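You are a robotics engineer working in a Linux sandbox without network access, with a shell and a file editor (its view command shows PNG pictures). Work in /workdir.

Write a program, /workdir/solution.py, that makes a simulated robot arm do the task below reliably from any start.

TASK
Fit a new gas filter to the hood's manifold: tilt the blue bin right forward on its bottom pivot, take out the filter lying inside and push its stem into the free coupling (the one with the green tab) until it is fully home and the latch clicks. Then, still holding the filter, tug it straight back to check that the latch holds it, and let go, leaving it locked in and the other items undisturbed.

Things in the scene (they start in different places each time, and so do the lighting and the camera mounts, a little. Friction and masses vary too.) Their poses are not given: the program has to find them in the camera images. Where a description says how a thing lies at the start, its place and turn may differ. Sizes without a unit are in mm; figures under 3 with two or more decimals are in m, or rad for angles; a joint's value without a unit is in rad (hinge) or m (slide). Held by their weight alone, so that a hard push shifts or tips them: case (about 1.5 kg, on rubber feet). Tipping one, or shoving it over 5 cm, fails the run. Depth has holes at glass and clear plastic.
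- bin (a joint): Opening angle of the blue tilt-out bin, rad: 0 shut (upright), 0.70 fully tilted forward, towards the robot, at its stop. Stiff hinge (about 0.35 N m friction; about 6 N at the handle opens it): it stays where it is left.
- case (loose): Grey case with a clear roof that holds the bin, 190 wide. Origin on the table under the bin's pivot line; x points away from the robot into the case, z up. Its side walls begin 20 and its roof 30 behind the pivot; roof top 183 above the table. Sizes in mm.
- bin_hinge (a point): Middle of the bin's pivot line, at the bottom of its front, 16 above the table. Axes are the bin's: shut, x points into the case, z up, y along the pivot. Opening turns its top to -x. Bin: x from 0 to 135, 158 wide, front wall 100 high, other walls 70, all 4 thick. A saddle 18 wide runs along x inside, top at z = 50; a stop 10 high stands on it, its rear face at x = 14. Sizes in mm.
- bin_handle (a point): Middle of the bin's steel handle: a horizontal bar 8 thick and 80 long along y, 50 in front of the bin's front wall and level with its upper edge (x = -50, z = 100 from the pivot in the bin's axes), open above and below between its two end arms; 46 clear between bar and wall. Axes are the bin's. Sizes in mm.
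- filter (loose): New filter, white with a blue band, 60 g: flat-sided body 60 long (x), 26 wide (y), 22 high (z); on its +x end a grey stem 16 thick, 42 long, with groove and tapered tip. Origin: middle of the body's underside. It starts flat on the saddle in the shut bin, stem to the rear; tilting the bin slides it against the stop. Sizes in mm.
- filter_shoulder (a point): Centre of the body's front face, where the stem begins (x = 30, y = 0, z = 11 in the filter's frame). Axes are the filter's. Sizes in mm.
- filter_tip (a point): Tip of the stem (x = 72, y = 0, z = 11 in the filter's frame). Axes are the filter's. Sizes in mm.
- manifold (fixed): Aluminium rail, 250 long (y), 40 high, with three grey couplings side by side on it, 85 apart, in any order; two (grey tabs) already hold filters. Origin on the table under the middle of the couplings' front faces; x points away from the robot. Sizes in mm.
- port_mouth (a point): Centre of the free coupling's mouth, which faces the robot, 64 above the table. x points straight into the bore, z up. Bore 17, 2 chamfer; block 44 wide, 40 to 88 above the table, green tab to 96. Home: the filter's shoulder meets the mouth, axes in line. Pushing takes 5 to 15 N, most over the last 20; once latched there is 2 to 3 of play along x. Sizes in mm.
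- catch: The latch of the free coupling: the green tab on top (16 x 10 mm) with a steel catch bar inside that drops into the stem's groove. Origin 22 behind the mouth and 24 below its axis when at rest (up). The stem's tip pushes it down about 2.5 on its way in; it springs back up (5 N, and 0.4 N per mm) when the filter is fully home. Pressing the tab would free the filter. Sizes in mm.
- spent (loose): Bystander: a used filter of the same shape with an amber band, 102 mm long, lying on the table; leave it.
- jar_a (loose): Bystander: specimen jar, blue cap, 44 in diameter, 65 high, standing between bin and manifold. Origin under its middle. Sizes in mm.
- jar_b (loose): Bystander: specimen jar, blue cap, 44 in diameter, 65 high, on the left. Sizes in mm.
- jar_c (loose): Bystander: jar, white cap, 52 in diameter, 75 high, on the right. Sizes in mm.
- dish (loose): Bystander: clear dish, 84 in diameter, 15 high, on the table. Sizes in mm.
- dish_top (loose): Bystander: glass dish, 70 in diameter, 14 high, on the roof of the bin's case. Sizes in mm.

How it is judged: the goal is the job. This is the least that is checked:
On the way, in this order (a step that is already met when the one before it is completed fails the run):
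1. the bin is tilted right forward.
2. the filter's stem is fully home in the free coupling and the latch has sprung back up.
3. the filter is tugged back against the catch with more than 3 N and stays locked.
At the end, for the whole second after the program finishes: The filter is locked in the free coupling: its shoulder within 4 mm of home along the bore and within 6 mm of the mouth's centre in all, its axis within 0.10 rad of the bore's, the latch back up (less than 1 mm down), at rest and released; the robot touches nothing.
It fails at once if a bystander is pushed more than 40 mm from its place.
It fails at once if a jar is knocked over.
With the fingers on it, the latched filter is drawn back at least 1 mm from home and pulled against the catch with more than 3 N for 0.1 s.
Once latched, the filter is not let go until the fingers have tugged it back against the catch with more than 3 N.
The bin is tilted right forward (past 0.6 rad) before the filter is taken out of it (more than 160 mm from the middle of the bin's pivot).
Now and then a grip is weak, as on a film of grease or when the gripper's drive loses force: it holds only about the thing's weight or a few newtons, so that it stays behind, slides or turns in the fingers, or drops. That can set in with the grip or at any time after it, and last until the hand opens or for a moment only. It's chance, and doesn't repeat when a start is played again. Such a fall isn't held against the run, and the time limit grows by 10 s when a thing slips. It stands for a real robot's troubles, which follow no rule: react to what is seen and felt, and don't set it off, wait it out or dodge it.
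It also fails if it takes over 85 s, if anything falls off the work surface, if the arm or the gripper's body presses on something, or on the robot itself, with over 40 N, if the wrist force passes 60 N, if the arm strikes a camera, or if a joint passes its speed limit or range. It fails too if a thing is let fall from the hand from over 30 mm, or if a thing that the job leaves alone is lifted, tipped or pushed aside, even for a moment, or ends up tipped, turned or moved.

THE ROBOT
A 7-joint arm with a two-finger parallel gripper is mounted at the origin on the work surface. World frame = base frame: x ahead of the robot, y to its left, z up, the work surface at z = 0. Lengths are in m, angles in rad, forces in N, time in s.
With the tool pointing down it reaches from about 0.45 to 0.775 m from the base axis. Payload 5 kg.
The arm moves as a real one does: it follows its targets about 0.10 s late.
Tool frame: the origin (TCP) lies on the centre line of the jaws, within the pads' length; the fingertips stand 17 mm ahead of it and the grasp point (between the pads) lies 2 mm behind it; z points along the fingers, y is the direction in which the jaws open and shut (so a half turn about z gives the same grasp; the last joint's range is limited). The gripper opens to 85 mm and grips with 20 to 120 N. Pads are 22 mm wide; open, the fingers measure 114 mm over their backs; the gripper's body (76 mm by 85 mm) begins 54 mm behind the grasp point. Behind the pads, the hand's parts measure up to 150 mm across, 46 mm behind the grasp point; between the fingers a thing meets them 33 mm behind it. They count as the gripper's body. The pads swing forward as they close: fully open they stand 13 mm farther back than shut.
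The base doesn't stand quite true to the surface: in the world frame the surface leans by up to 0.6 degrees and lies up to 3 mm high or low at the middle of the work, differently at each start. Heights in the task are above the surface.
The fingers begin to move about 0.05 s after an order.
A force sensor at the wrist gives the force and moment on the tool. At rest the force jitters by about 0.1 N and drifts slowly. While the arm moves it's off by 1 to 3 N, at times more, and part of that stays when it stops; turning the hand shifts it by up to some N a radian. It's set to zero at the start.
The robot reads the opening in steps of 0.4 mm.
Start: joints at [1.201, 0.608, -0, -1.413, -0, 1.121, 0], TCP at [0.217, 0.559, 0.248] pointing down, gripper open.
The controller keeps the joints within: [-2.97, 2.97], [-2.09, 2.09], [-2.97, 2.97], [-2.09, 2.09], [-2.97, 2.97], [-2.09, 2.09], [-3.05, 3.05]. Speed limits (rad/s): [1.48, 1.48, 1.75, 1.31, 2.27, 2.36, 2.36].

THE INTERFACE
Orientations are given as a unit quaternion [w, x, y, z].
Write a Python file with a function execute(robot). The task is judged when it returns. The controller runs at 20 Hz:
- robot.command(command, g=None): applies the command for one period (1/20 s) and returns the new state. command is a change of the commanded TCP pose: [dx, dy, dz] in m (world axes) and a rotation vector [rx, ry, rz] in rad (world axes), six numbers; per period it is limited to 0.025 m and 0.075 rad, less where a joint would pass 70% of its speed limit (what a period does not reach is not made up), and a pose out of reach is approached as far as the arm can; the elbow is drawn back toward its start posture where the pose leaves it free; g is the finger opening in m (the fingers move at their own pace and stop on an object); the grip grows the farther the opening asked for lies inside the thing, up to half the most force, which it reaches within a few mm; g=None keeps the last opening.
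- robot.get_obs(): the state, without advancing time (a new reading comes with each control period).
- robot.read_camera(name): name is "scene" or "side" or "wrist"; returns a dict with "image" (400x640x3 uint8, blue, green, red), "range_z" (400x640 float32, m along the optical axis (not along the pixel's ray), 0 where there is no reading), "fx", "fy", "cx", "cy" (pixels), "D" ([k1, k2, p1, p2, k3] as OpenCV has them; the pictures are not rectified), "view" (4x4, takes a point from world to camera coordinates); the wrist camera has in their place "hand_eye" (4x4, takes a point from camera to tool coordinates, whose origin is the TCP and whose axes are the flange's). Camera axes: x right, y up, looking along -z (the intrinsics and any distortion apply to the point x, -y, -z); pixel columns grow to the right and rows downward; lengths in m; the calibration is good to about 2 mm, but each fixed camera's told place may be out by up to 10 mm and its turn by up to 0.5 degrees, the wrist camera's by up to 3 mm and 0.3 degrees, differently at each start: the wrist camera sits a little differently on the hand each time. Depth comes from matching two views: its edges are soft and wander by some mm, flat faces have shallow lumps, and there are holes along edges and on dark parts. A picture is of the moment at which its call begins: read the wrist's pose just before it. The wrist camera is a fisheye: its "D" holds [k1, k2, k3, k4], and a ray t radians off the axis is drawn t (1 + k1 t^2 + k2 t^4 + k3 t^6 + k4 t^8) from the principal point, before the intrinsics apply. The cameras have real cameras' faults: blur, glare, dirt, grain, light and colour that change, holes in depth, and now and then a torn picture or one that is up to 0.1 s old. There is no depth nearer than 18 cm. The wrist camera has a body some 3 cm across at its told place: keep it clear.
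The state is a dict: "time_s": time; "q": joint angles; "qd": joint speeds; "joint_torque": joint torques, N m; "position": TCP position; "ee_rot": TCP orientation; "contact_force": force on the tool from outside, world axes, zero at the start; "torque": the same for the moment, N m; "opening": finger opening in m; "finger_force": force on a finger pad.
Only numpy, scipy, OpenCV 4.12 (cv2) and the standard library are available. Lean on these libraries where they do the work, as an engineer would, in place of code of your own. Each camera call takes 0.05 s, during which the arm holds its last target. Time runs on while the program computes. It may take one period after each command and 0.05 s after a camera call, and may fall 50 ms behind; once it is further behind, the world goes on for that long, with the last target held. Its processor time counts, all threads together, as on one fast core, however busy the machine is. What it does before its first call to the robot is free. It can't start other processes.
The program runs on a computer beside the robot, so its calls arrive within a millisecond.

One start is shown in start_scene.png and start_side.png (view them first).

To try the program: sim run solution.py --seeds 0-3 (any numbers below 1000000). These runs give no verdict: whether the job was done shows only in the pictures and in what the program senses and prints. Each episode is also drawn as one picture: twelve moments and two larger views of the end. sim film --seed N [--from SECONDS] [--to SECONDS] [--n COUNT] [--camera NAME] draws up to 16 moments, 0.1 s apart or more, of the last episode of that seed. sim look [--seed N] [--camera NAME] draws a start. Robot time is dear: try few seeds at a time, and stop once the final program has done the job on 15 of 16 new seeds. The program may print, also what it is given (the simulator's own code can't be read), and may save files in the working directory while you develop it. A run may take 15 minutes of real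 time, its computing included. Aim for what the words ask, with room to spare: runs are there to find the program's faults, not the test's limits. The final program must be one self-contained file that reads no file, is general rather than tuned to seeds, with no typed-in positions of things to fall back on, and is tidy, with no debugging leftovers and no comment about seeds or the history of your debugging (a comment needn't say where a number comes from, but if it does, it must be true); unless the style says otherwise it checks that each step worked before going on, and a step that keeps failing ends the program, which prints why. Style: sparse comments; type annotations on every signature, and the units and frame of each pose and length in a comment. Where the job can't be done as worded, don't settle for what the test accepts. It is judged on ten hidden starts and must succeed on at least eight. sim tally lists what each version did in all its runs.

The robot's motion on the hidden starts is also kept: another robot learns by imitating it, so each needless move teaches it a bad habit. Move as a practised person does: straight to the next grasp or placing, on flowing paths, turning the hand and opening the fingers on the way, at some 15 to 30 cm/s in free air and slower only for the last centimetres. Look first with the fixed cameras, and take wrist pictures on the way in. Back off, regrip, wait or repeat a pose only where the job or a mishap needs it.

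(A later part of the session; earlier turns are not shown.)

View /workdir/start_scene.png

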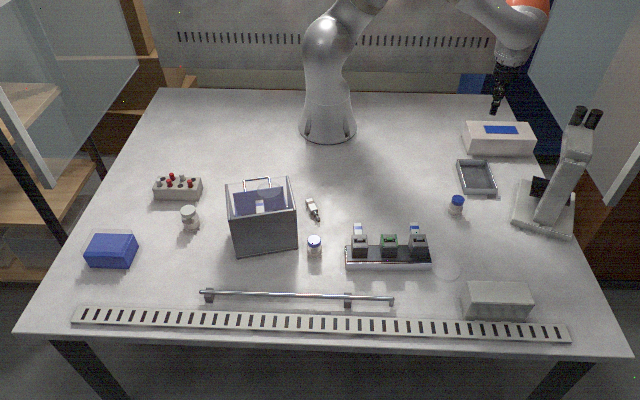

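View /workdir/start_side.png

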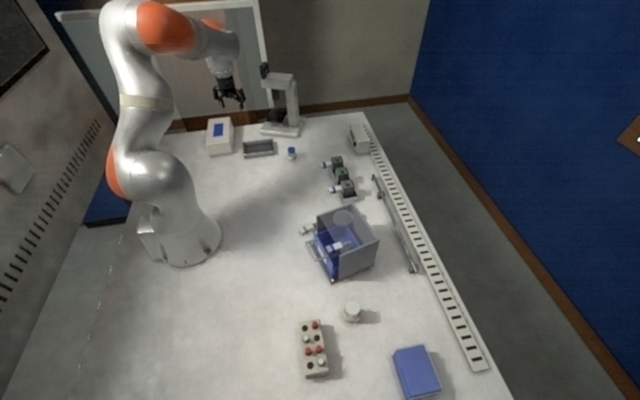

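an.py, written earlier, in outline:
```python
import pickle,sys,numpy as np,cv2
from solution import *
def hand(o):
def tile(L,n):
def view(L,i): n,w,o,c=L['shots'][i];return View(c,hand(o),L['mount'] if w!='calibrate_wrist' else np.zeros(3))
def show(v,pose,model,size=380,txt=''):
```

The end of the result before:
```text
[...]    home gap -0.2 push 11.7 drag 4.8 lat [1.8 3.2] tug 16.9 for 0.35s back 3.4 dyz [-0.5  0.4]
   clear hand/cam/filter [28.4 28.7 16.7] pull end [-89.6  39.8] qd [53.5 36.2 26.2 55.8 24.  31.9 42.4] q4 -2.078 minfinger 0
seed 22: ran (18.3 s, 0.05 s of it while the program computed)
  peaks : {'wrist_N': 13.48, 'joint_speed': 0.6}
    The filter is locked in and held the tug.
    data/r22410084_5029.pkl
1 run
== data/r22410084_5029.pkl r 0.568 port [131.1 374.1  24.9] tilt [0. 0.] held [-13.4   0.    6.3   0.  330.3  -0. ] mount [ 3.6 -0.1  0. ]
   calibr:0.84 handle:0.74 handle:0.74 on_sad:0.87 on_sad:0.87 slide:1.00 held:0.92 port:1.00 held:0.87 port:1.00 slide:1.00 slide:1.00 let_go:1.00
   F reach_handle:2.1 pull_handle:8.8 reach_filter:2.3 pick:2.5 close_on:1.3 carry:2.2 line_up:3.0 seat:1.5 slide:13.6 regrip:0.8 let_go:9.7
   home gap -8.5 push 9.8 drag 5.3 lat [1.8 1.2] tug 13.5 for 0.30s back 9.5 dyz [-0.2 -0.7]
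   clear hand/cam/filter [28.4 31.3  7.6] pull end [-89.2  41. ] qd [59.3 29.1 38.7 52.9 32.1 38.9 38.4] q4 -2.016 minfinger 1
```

```bash
cd /workdir; python3 an.py data/r22410084_5029.pkl slide regrip | grep -e '^slide' -e regr -e sight_sl| tail -100 | awk 'NR%2' | cut -c1-130; python3 an.py data/r22357240_493.pkl close_on| tail -28|cut -c1-130; cp a.png c.png; python3 an.py data/r22388916_771.pkl | tail -22; python3 - <<'E'
from an import *
L=pickle.load(open('data/r22388916_771.pkl','rb'));print([(s[1],round(s[2]['time_s'],1)) for s in L['shots']]);I=[s[3]['image'] for s in L['shots']]
cv2.imwrite('b.png',tile([I[i] for i in(8,9,16,17,23,24)],3))
L=pickle.load(open('data/r22329926_2414.pkl','rb'));trace(L,['slide'],L['job']['port'],2)
E
ls -t pics | head -4
```

View /workdir/b.png

View /workdir/c.png

```text
sight_slide 8.55 [ 532.8 -163.   100.1   71.8 -698.4   48. ] d [-0.3  0.   0.  -0.   0.  -0. ] 1.0
sight_slide 14.60 [590.4 222.7  60.5 170.6  -0.3   0. ] d [ 6.2 -0.  -0.  -0.  -0.  -0. ] 1.0
slide 11.65 [-91.5   0.    5.5   0.  330.3  -0. ] lag [ 2.9 -0.  -0. ] F [-0.6 -0.1 -0.5] M [  0.7 -36.5   0.7] 25.9 3
slide 11.75 [-88.4  -0.    5.5  -0.1 330.1  -0. ] lag [3.1 0.  0. ] F [ 0.1  0.  -0.8] M [ -1.3 -38.3   1.1] 25.9 2
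slide 11.85 [-85.2  -0.    5.5  -0.  330.   -0. ] lag [2.8 0.  0. ] F [-0.  -0.2 -0.3] M [ -0.3 -38.7   0.9] 25.9 2
slide 11.95 [-82.3  -0.    5.5  -0.  330.   -0. ] lag [2.5 0.  0. ] F [-0.5  0.  -0.4] M [  1.5 -39.5   2. ] 25.9 2
slide 12.05 [-79.6  -0.    5.5  -0.  330.   -0. ] lag [2.6 0.  0. ] F [-0.6  0.2 -0.5] M [  1.5 -38.5   1.3] 25.9 2
slide 12.15 [-76.9  -0.    5.5   0.  330.   -0. ] lag [2.8 0.  0. ] F [ 0.2  0.1 -0.8] M [  1.5 -38.1   0.6] 25.9 2
slide 12.25 [-74.   -0.    5.5   0.  330.   -0. ] lag [3. 0. 0.] F [-0.4  0.2 -1.1] M [  1.1 -38.1   1.6] 25.9 2
slide 12.35 [-70.8  -0.    5.5   0.  330.   -0. ] lag [3.2 0.  0. ] F [-0.8 -0.  -0.8] M [ -0.8 -38.9   2.2] 25.9 2
slide 12.45 [-67.4  -0.    5.5  -0.  330.   -0. ] lag [3.3 0.  0. ] F [-0.6  0.  -0.3] M [ -0.2 -38.4   1.7] 25.9 2
slide 12.55 [-63.9  -0.    5.5  -0.  330.   -0. ] lag [3.3 0.  0. ] F [-0.7  0.4 -0.5] M [  0.7 -38.9   0.1] 25.9 2
slide 12.65 [-60.4  -0.    5.5  -0.  330.   -0. ] lag [3.3 0.  0. ] F [-0.2 -0.  -0.4] M [ -0.2 -38.8   1.2] 25.9 2
slide 12.75 [-57.2  -0.    5.5  -0.  330.8  -0.2] lag [3.6 0.  0. ] F [-5.6 -0.8 -0.7] M [-16.6  57.3   0.8] 25.9 2
slide 12.85 [-53.8  -0.1   5.4  -0.1 331.3  -0.2] lag [3.8 0.1 0.1] F [-6.  -0.7 -0.8] M [-16.2  63.3   0.7] 25.9 3
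slide 12.95 [-50.3  -0.1   5.4  -0.1 331.4  -0.3] lag [3.8 0.1 0.1] F [-5.8 -1.3 -0.2] M [-23.2  16.2   3. ] 25.9 3
slide 13.05 [-46.7  -0.1   5.4  -0.1 330.8  -0.3] lag [3.3 0.1 0.1] F [-3.8 -1.6 -2.1] M [-32.9  12.7   4.2] 25.9 3
slide 13.15 [-43.7  -0.2   5.4  -0.2 330.8  -0.3] lag [2.2 0.1 0.1] F [-3.5 -1.5 -1.9] M [-31.6  14.1   4.4] 25.9 3
slide 13.25 [-41.8  -0.2   5.4  -0.2 330.8  -0.3] lag [1.4 0.1 0.1] F [-3.5 -1.4 -1.6] M [-29.8  13.5   4.9] 25.9 3
slide 13.35 [-40.7  -0.2   5.4  -0.2 330.8  -0.3] lag [1.2 0.1 0.1] F [-3.7 -1.1 -1.6] M [-28.9  13.8   3. ] 25.9 3
slide 13.45 [-39.8  -0.2   5.4  -0.1 330.8  -0.3] lag [1.1 0.1 0.1] F [-3.8 -1.3 -1.6] M [-27.3  11.5   4.4] 25.9 3
slide 13.55 [-38.9  -0.2   5.4  -0.1 330.8  -0.3] lag [1.1 0.1 0.1] F [-3.  -1.  -0.6] M [ -7.1 -21.8   2.3] 25.9 2
slide 13.65 [-37.7  -0.1   5.5  -0.  330.1  -0. ] lag [0.9 0.  0. ] F [-0.4 -0.  -0.4] M [ -1.2 -39.9   0.2] 25.9 1
slide 13.75 [-36.8  -0.1   5.5  -0.  330.   -0. ] lag [0.9 0.  0. ] F [-0.4  0.3 -0.6] M [ -0.9 -37.6   0.8] 25.9 1
slide 13.85 [-35.9  -0.1   5.5  -0.  330.   -0. ] lag [0.9 0.  0. ] F [-0.4  0.5 -0.6] M [ -0.3 -37.1   2.7] 25.9 1
slide 14.00 [-34.9  -0.1   5.5  -0.  330.3  -0.1] lag [-0.4  0.   0. ] F [-1.4  0.1 -0. ] M [-2.3 -9.9  3.3] 25.9 1
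slide 14.10 [-35.5  -0.1   5.5   0.  330.    0. ] lag [-1.2 -0.   0.1] F [-0.2  0.2 -0.6] M [  0.3 -40.    0.8] 25.9 1
slide 14.20 [-36.8  -0.1   5.5  -0.  330.1  -0. ] lag [-1.3  0.   0.1] F [-0.4  0.2 -0.4] M [  0.3 -39.6   1.4] 25.9 1
slide 14.30 [-38.1  -0.1   5.6  -0.  329.8   0. ] lag [-1.4  0.   0. ] F [ 0.8  0.2 -0.8] M [  1.9 -59.1   2.2] 25.9 1
slide 14.40 [-39.5  -0.1   5.6  -0.  329.8   0. ] lag [-1.4  0.   0. ] F [ 0.7 -0.1 -0.4] M [ -1.9 -58.9   1.6] 25.9 1
slide 14.50 [-40.9  -0.1   5.6  -0.  329.7   0. ] lag [-1.4  0.   0. ] F [ 1.1  0.2 -0.4] M [ -1.2 -60.6   0.5] 25.9 1
slide 14.60 [-42.2  -0.1   5.6  -0.  329.7   0. ] lag [-1.4  0.   0. ] F [ 1.2  0.1 -0.3] M [ -2.4 -60.6   1.3] 25.9 1
slide 15.00 [-43.2  -0.2   6.3  -0.  330.4  -0.1] lag [0.8 0.1 0.1] F [-1.9 -0.4 -0.8] M [-11.7   0.7   1.5] 24.8 62
slide 15.10 [-42.6  -0.2   6.4  -0.1 331.1  -0.2] lag [1.1 0.1 0.1] F [-4.4 -1.  -0.1] M [-23.9  51.6   4. ] 24.8 61
slide 15.20 [-42.   -0.3   6.4  -0.1 331.9  -0.4] lag [1.4 0.1 0.1] F [-7.8 -1.9  1.1] M [-37.5 136.1   5.4] 24.8 61
slide 15.30 [-41.5  -0.3   6.4  -0.1 332.9  -0.5] lag [0.6 0.1 0.2] F [-10.5  -1.8   2.3] M [-39.6 204.6   5.4] 24.8 62
slide 15.40 [-41.4  -0.3   6.6  -0.1 331.2  -0.3] lag [-0.9  0.1  0.3] F [ 0.6 -1.1 -1. ] M [-22.5 -25.2   3.4] 24.8 61
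slide 15.50 [-42.3  -0.3   6.7  -0.1 330.2  -0.1] lag [-1.1  0.1  0.1] F [-1.1  0.1 -4.5] M [ -1.4 -25.3   1.9] 24.8 61
slide 15.60 [-43.5  -0.3   6.6  -0.  330.3  -0. ] lag [-1.2  0.   0.1] F [ 3.2  0.2 -2.9] M [  -0.  -112.4    1.6] 24.8 61
slide 15.70 [-44.1  -0.3   6.7  -0.1 328.2   0.2] lag [-1.3  0.  -0. ] F [11.3  0.2 -4.6] M [   2.9 -272.7    2.1] 24.8 61
slide 15.80 [-44.4  -0.3   6.6  -0.1 327.4   0.2] lag [-0.9  0.  -0.1] F [12.6  0.1 -4.4] M [   3.8 -295.5    1.9] 24.8 62
slide 15.90 [-44.4  -0.3   6.5  -0.1 327.7   0.2] lag [-0.7  0.  -0.2] F [10.7 -0.  -3. ] M [  -1.  -255.1    0.4] 24.8 62
regrip 14.75 [-43.5  -0.1   5.6   0.  330.   -0. ] lag [-0.1  0.  -0. ] F [-0.5  0.1  0.1] M [  1.  -35.2   1.6] 31.6 0
sight_fallen 12.70 [  579.    112.1    10.  -1499.      0.     -0. ] d [-0.   1.  -0.  77.6  0.  -0. ] 0.7
sight_fallen 15.66 [  578.8   113.2    10.2 -1500.7     0.1     0. ] d [-1.2 -0.2  0.1 -1.7  0.   0. ] 0.65
sight_fallen 15.91 [  579.    113.4    10.4 -1501.9     0.1     0. ] d [-0.1  0.2  0.2 -1.2  0.1  0. ] 0.66
sight_slide 17.11 [  578.7   114.5    22.2 -1501.9     0.1    -0.6] d [-1.2  0.   0.   0.   0.   0. ] 0.45
sight_fallen 22.16 [450.9 106.5  13.2 209.6  -0.1  -0. ] d [  2.5  -2.1  -0.3 -26.9  -0.1  -0. ] 0.48
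sight_fallen 22.21 [450.2 108.3  12.9 178.2  -0.1  -0. ] d [  2.2  -0.2  -0.5 -58.3  -0.1  -0. ] 0.59
sight_fallen 22.56 [450.  108.3  12.6 174.8  -0.1  -0. ] d [-0.2  0.1 -0.3 -3.4 -0.  -0. ] 0.6
sight_slide 23.61 [450.2 108.3  24.5 174.8   0.4  -0. ] d [0.4 0.  0.  0.  0.  0. ] 0.93
sight_held 24.91 [546.5 194.  134.2 241.8   0.7   0.1] d [0.5 0.2 0.1 0.  1.2 0. ] 0.76
sight_port 24.91 [632.6 224.   61.9 248.2  -0.   -0. ] d [-7.7  5.6 -2.1  3.2 -0.  -0. ] 0.98
sight_held 25.16 [553.  200.6 104.6 246.    0.6   0. ] d [0.4 0.2 0.  0.  0.7 0. ] 0.77
sight_port 25.16 [632.3 223.9  61.9 242.7  -0.   -0. ] d [-0.3 -0.   0.  -5.5 -0.  -0. ] 1.0
let_go 29.41 [602.3 216.5  60.1 242.7 -40.   -0. ] d [0.1 0.  0.  0.  0.  0. ] 0.97
close_ 7.90 [ -15.4   -0.3   74.7   17.6 -369.5  -11.9] lag [ 0.6 -0.  -1.2] F [ 0.9 -0.  -0.5] M [ 0.3 40.7  0.5] 48.1 0
close_ 7.95 [ -15.    -0.3   73.8   17.8 -369.6  -12. ] lag [ 0.3 -0.  -0.4] F [ 0.8 -0.1 -0.3] M [-0.5 39.8  0.3] 42.1 0
close_ 8.00 [ -14.9   -0.4   73.6   17.8 -369.7  -12. ] lag [ 0.1 -0.  -0.1] F [ 0.6 -0.1  0.1] M [-0.5 39.7  1.3] 34.6 0
close_ 8.05 [ -14.8   -0.4   73.5   17.8 -369.8  -12.1] lag [-0.2 -0.   0.7] F [ 0.8 -0.2 -0.1] M [-0.2 39.9  1.3] 27.1 0
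close_ 8.10 [ -14.9   -0.4   73.8   17.8 -369.7  -12. ] lag [-0.1 -0.   0.4] F [ 0.8 -0.1  0.1] M [ 0.  42.2  1.8] 24.8 59
close_ 16.66 [    1.4   315.4     3.4 -1390.2    50.1    -0.3] lag [ 0.1  0.1 -0.8] F [ 0.8 -0.6 -0.6] M [-5.8 -1.   1.6] 48.1 0
close_ 16.71 [    1.4   315.4     2.8 -1390.2    50.1    -0.3] lag [ 0.1  0.  -0.2] F [ 0.7 -0.8 -0.5] M [-6.3 -2.1  2.3] 42.1 0
close_ 16.76 [    1.4   315.4     2.7 -1390.2    50.1    -0.2] lag [ 0.1  0.  -0. ] F [ 0.8 -0.9 -0.2] M [-7.2 -2.   0.6] 34.6 0
close_ 16.81 [    1.4   315.4     2.6 -1390.2    50.1    -0.1] lag [ 0.  -0.   0.8] F [ 0.9 -1.  -0.4] M [-6.4 -0.9  1.7] 27.1 0
close_ 16.86 [    1.4   315.4     3.  -1390.2    50.1    -0.2] lag [ 0.1 -0.   0.5] F [-1.3 -1.8  4.2] M [-6.2 15.6  4.3] 21.1 60
close_ 23.16 [-138.2  311.6    7.6  286.6  250.2   -0. ] lag [-0.1 -0.  -0.9] F [ 0.8 -0.2 -1.2] M [  6.8 -26.1   1.1] 48.1 0
close_ 23.21 [-138.4  311.6    6.9  286.5  250.2   -0. ] lag [ 0.   0.  -0.3] F [ 0.8 -0.1 -0.4] M [  8.3 -26.7   2. ] 42.1 0
close_ 23.26 [-138.4  311.6    6.7  286.5  250.1   -0. ] lag [ 0.   0.  -0.1] F [ 0.9  0.  -0.1] M [  7.  -26.8   1.8] 34.6 0
close_ 23.31 [-138.4  311.6    6.7  286.5  250.    -0. ] lag [0.2 0.1 0.7] F [ 0.8 -0.1 -0.4] M [  7.2 -26.6   1.8] 27.1 0
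close_ 23.36 [-138.3  311.6    7.   286.5  250.1   -0. ] lag [0.2 0.  0.4] F [-2.  -1.4 12.7] M [-32.9  62.    0.6] 20.7 61
sight_port 11.83 [ 655.4 -206.4   65.2 -192.5    0.    -0. ] d [ 0.1 -0.   0.   0.4  0.  -0. ] 1.0
sight_held 12.15 [ 544.7 -184.7   80.9 -193.  -204.9    0. ] d [-31.4   0.   -0.2  -0.    5.1   0. ] 0.12
sight_port 12.15 [ 655.4 -206.4   65.2 -193.     0.    -0. ] d [-0.   0.   0.  -0.4  0.  -0. ] 1.0
sight_held 12.46 [ 545.4 -184.9   81.1 -192.6 -203.4    0. ] d [-30.7   0.   -0.2  -0.    6.6   0. ] 0.12
sight_port 12.46 [ 655.4 -206.4   65.2 -192.6    0.    -0. ] d [-0.  -0.   0.   0.3  0.  -0. ] 1.0
sight_fallen 15.22 [ 480.9 -179.7   13.5 -412.5   -0.     0. ] d [-10.6  -3.5   0.  -61.7  -0.    0. ] 0.08
sight_fallen 15.28 [ 481.2 -179.2   13.5 -423.4   -0.     0. ] d [-10.4  -3.    0.  -72.7  -0.    0. ] 0.07
sight_fallen 15.32 [ 484.2 -173.4   13.5 -348.7   -0.     0. ] d [-9.7  3.5 -0.   2.  -0.   0. ] 0.05
sight_fallen 15.38 [ 484.4 -173.5   13.5 -348.2   -0.     0. ] d [-9.4  3.5 -0.   2.5 -0.   0. ] 0.05
sight_fallen 15.43 [ 487.3 -174.9   13.5 -383.1   -0.     0. ] d [ -6.2   3.2   0.  -32.4  -0.    0. ] 0.05
sight_fallen 15.47 [ 480.9 -182.5   13.5 -329.8    0.    -0. ] d [-9.5 -6.2 -0.  20.9  0.  -0. ] 0.05
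sight_fallen 15.53 [ 480.9 -182.8   13.5 -325.9    0.    -0. ] d [-9.5 -6.5 -0.  24.8  0.  -0. ] 0.04
sight_fallen 15.57 [ 487.3 -174.9   13.5 -382.9   -0.     0. ] d [ -6.2   3.2   0.  -32.2  -0.    0. ] 0.05
sight_fallen 17.57 [ 411.7  -61.4   12.3 -712.2   -0.     0. ] d [ -0.4   1.   -0.1 -65.6  -0.    0. ] 0.72
sight_fallen 19.18 [ 411.4  -61.1   12.3 -717.4   -0.    -0. ] d [-0.4 -0.   0.  -5.2  0.  -0. ] 0.76
sight_fallen 19.48 [ 411.5  -60.9   12.4 -720.4    0.    -0. ] d [-0.   0.2  0.1 -3.   0.  -0. ] 0.75
sight_slide 20.68 [ 411.   -60.6   24.4 -720.4    0.5   -0.3] d [-0.5  0.   0.   0.   0.   0. ] 1.0
sight_held 22.48 [ 558.1 -188.3  133.7 -222.1    3.7   -0.1] d [0.7 0.3 0.8 0.  4.  0. ] 0.78
sight_port 22.48 [ 655.8 -206.7   63.6 -193.1    0.    -0. ] d [ 3.1  5.  -0.4 16.9  0.  -0. ] 1.0
sight_held 22.73 [ 568.8 -191.2  103.5 -203.4    4.    -0. ] d [0.6 0.3 0.7 0.  4.2 0. ] 0.83
sight_port 22.73 [ 655.7 -206.3   64.1 -193.6    0.    -0. ] d [-0.2  0.3  0.5 -0.5  0.  -0. ] 1.0
let_go 26.88 [ 626.  -200.5   62.4 -193.6  -40.    -0. ] d [ 0.7  0.   0.  -0.   0.  -0. ] 1.0
[('find_things', 0.0), ('find_things', 0.1), ('calibrate_wrist', 0.1), ('reach_handle', 2.4), ('reach_handle', 2.6), ('reach_filter', 6.2), ('reach_filter', 6.4), ('sight_slide', 7.5), ('line_up', 10.1), ('line_up', 10.5), ('line_up', 10.9), ('line_up', 11.2), ('line_up', 11.5), ('line_up', 11.8), ('line_up', 12.2), ('line_up', 12.5), ('close_in', 15.2), ('close_in', 15.3), ('close_in', 15.3), ('close_in', 15.4), ('close_in', 15.4), ('close_in', 15.5), ('close_in', 15.5), ('close_in', 15.6), ('find_filter', 17.6), ('close_in', 19.2), ('close_in', 19.5), ('sight_slide', 20.7), ('line_up', 22.5), ('line_up', 22.7), ('let_go', 26.9)]
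slide 10.30 [-88.1  -6.2  21.3  93.7 562.    0.1] lag [ 2.8 -0.  -0.1] F [-0.8 -0.7 -1.4] M [  6.9 -61.7  -2.8] 24.8 59
slide 10.40 [-85.1  -6.2  21.2  93.7 561.8   0. ] lag [ 3. -0.  0.] F [-0.2 -0.8 -0.8] M [  6.3 -64.1  -0.8] 24.8 59
slide 10.50 [-82.   -6.2  21.2  93.7 561.8   0. ] lag [ 2.7 -0.   0.1] F [ 0.2 -0.6 -0.7] M [  7.6 -65.   -1.9] 24.8 59
slide 10.60 [-79.2  -6.2  21.2  93.7 561.7   0. ] lag [ 2.5 -0.   0.1] F [-0.  -1.  -0.8] M [  8.2 -65.8  -2.5] 24.8 59
slide 10.70 [-76.5  -6.2  21.3  93.7 561.8   0. ] lag [ 2.6 -0.   0.1] F [-0.3 -0.7 -0.9] M [  7.1 -63.2  -2.2] 24.8 59
slide 10.80 [-73.7  -6.2  21.3  93.7 561.8   0. ] lag [ 2.8 -0.   0.1] F [ 0.1 -0.3 -0.6] M [  7.  -63.7  -1.4] 24.8 59
slide 10.90 [-70.8  -6.2  21.4  93.7 561.8   0. ] lag [ 3.  -0.   0.1] F [-0.3 -0.2 -0.4] M [  8.6 -64.4  -2.5] 24.8 59
slide 11.00 [-67.6  -6.2  21.4  93.7 561.9   0. ] lag [3.3 0.  0.1] F [-0.9 -0.3 -3.4] M [  7.9 -47.1  -3.1] 24.8 59
slide 11.10 [-64.3  -6.2  21.3  93.8 562.3   0.1] lag [ 3.5 -0.   0.1] F [-1.8 -0.1 -5.5] M [ 11.6 -56.4  -2.2] 24.8 59
slide 11.20 [-61.2  -6.2  21.1  93.8 562.1   0.1] lag [ 1.7 -0.   0.1] F [-0.9 -0.3 -5. ] M [ 11.5 -60.   -2.5] 24.8 59
slide 11.30 [-59.7  -6.2  21.   93.8 562.1   0.1] lag [ 1.3 -0.   0.1] F [-0.9 -0.4 -4.1] M [ 10.9 -59.3  -2.8] 24.8 59
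slide 11.40 [-58.4  -6.1  20.9  93.6 561.4   0.1] lag [ 0.8  0.4 -0.9] F [ 0.4 -0.4 -3.4] M [  9.5 -62.6  -2. ] 24.8 59
slide 11.50 [-58.   -5.6  19.5  85.7 543.    0.2] lag [ 0.9  0.7 -1.8] F [-8.9  0.3 -0.6] M [ 14.1 128.7  -4.1] 24.8 59
slide 11.60 [-58.1  -4.8  17.4  72.5 512.3   0.4] lag [ 1.6  0.8 -2. ] F [-17.6  -0.2   1. ] M [ 12.8 286.3  -5.9] 24.8 59
slide 11.70 [-56.7  -3.9  15.2  58.5 475.1   0.1] lag [ 0.8  0.8 -2. ] F [-3.5  0.  -2.2] M [12.5  8.5 -4.1] 24.8 60
slide 11.80 [-56.2  -3.   12.9  44.8 441.7   0.1] lag [ 1.1  0.8 -2. ] F [-4.7 -0.4 -2.4] M [14.7 39.3 -3.8] 24.8 60
slide 11.90 [-55.7  -2.1  10.7  31.5 409.7   0.1] lag [ 1.4  0.8 -2. ] F [-10.   -0.8  -1.3] M [ 11.3 146.8  -3.8] 24.8 60
slide 12.00 [-55.3  -1.3   8.6  19.  380.5   0.2] lag [ 2.2  0.5 -1. ] F [-17.1  -0.5   0.2] M [  7.7 270.8  -2.5] 24.8 60
slide 12.10 [-53.8  -0.8   7.5  12.3 362.2   0.1] lag [ 1.6  0.2 -0.3] F [-1.9 -0.1 -7.1] M [ 20.4 -19.3  -3.4] 24.8 59
slide 12.20 [-52.5  -0.5   6.8   8.8 352.8   0.2] lag [ 1.5  0.2 -0.6] F [-5.4  0.2 -6.5] M [16.6 40.5 -3.4] 24.8 59
slide 12.30 [-51.4  -0.3   6.    5.4 344.5   0.1] lag [ 1.5  0.2 -0.5] F [-3.9 -0.4 -2.5] M [11.  17.4 -1.7] 24.8 60
slide 12.40 [-50.1  -0.1   5.4   2.1 335.9   0.1] lag [ 1.4  0.1 -0.3] F [-3.2 -0.5 -0.7] M [ 6.9  7.7 -2.6] 24.8 60
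slide 12.50 [-48.9  -0.    5.1   0.3 331.5   0. ] lag [1.4 0.  0. ] F [-3.4 -0.9 -0.6] M [-0.3  7.6 -1. ] 24.8 60
slide 12.60 [-47.7  -0.    5.1   0.  330.8   0. ] lag [1.4 0.  0.1] F [-2.8 -0.6 -0.7] M [-0.1  9.5 -2.2] 24.8 60
slide 12.70 [-46.5  -0.    5.2  -0.  330.8   0. ] lag [1.4 0.  0.1] F [-3.2 -0.5 -1.5] M [-0.7 14.  -1.5] 24.8 60
slide 12.80 [-45.3  -0.    5.2  -0.  330.8   0. ] lag [1.4 0.  0.1] F [-3.3 -0.7 -1.6] M [-0.8 11.1 -1.4] 24.8 60
slide 12.90 [-44.1  -0.    5.2  -0.  330.8   0. ] lag [1.4 0.  0.1] F [-3.5 -0.7 -1.6] M [-0.4 10.4 -1.7] 24.8 60
slide 13.00 [-42.9  -0.    5.2  -0.  330.8   0. ] lag [1.3 0.  0.1] F [-3.2 -0.6 -1.9] M [-0.3  8.8 -1.6] 24.8 60
slide 13.10 [-41.7  -0.    5.2  -0.  330.3   0. ] lag [1.  0.  0.1] F [-0.2 -0.5 -2.3] M [  2.9 -34.7  -1.6] 24.8 60
slide 13.20 [-40.7   0.    5.2  -0.  330.2   0. ] lag [ 1.  -0.   0.1] F [-0.8 -0.7 -2.2] M [  0.9 -33.6  -1.4] 24.8 60
slide 13.30 [-39.8   0.    5.2  -0.  330.3   0. ] lag [ 1.  -0.   0.1] F [-0.5 -0.7 -2.4] M [  0.9 -34.2  -2.2] 24.8 60
slide 13.40 [-39.3  -0.    5.1  -0.  331.3   0. ] lag [1.3 0.  0.1] F [-7.9 -0.9 -0.8] M [ -4.1 110.4   6.5] 24.8 60
slide 13.50 [-39.1  -0.    5.1  -0.  333.4   0.1] lag [0.9 0.  0.2] F [-16.2  -1.2   2.2] M [ -4.6 279.4  13.4] 24.8 60
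slide 13.60 [-39.3  -0.    5.2  -0.  332.4   0.1] lag [-0.4  0.   0.4] F [-6.1 -0.5 -2. ] M [-0.9 70.4  5.7] 24.8 60
slide 13.70 [-39.8  -0.    5.4  -0.  330.   -0. ] lag [-1.3  0.   0.2] F [ 1.9 -1.  -6.2] M [ -4.7 -85.1  -1. ] 24.8 60
slide 13.80 [-41.1  -0.    5.3  -0.  329.9  -0. ] lag [-1.3  0.   0. ] F [ 1.5 -1.  -5.1] M [ -1.7 -73.5  -1.8] 24.8 60
slide 13.90 [-42.1  -0.    5.2   0.  329.1  -0. ] lag [-1.6  0.   0. ] F [ 8.3 -0.6 -4.7] M [  -1.4 -209.1   -1.5] 24.8 60
slide 14.00 [-42.5  -0.    5.1   0.  326.8  -0.1] lag [-1.3  0.  -0.1] F [15.6 -0.8 -7. ] M [  -3.6 -362.5   -1.1] 24.8 60
slide 14.10 [-42.6  -0.    5.    0.1 326.5  -0.1] lag [-1.   0.  -0.2] F [14.8 -0.7 -5. ] M [  -3.1 -338.9   -1.8] 24.8 60
film_73_22.png
film_72_21.png
film_71_20.png
film_70_138.png
```

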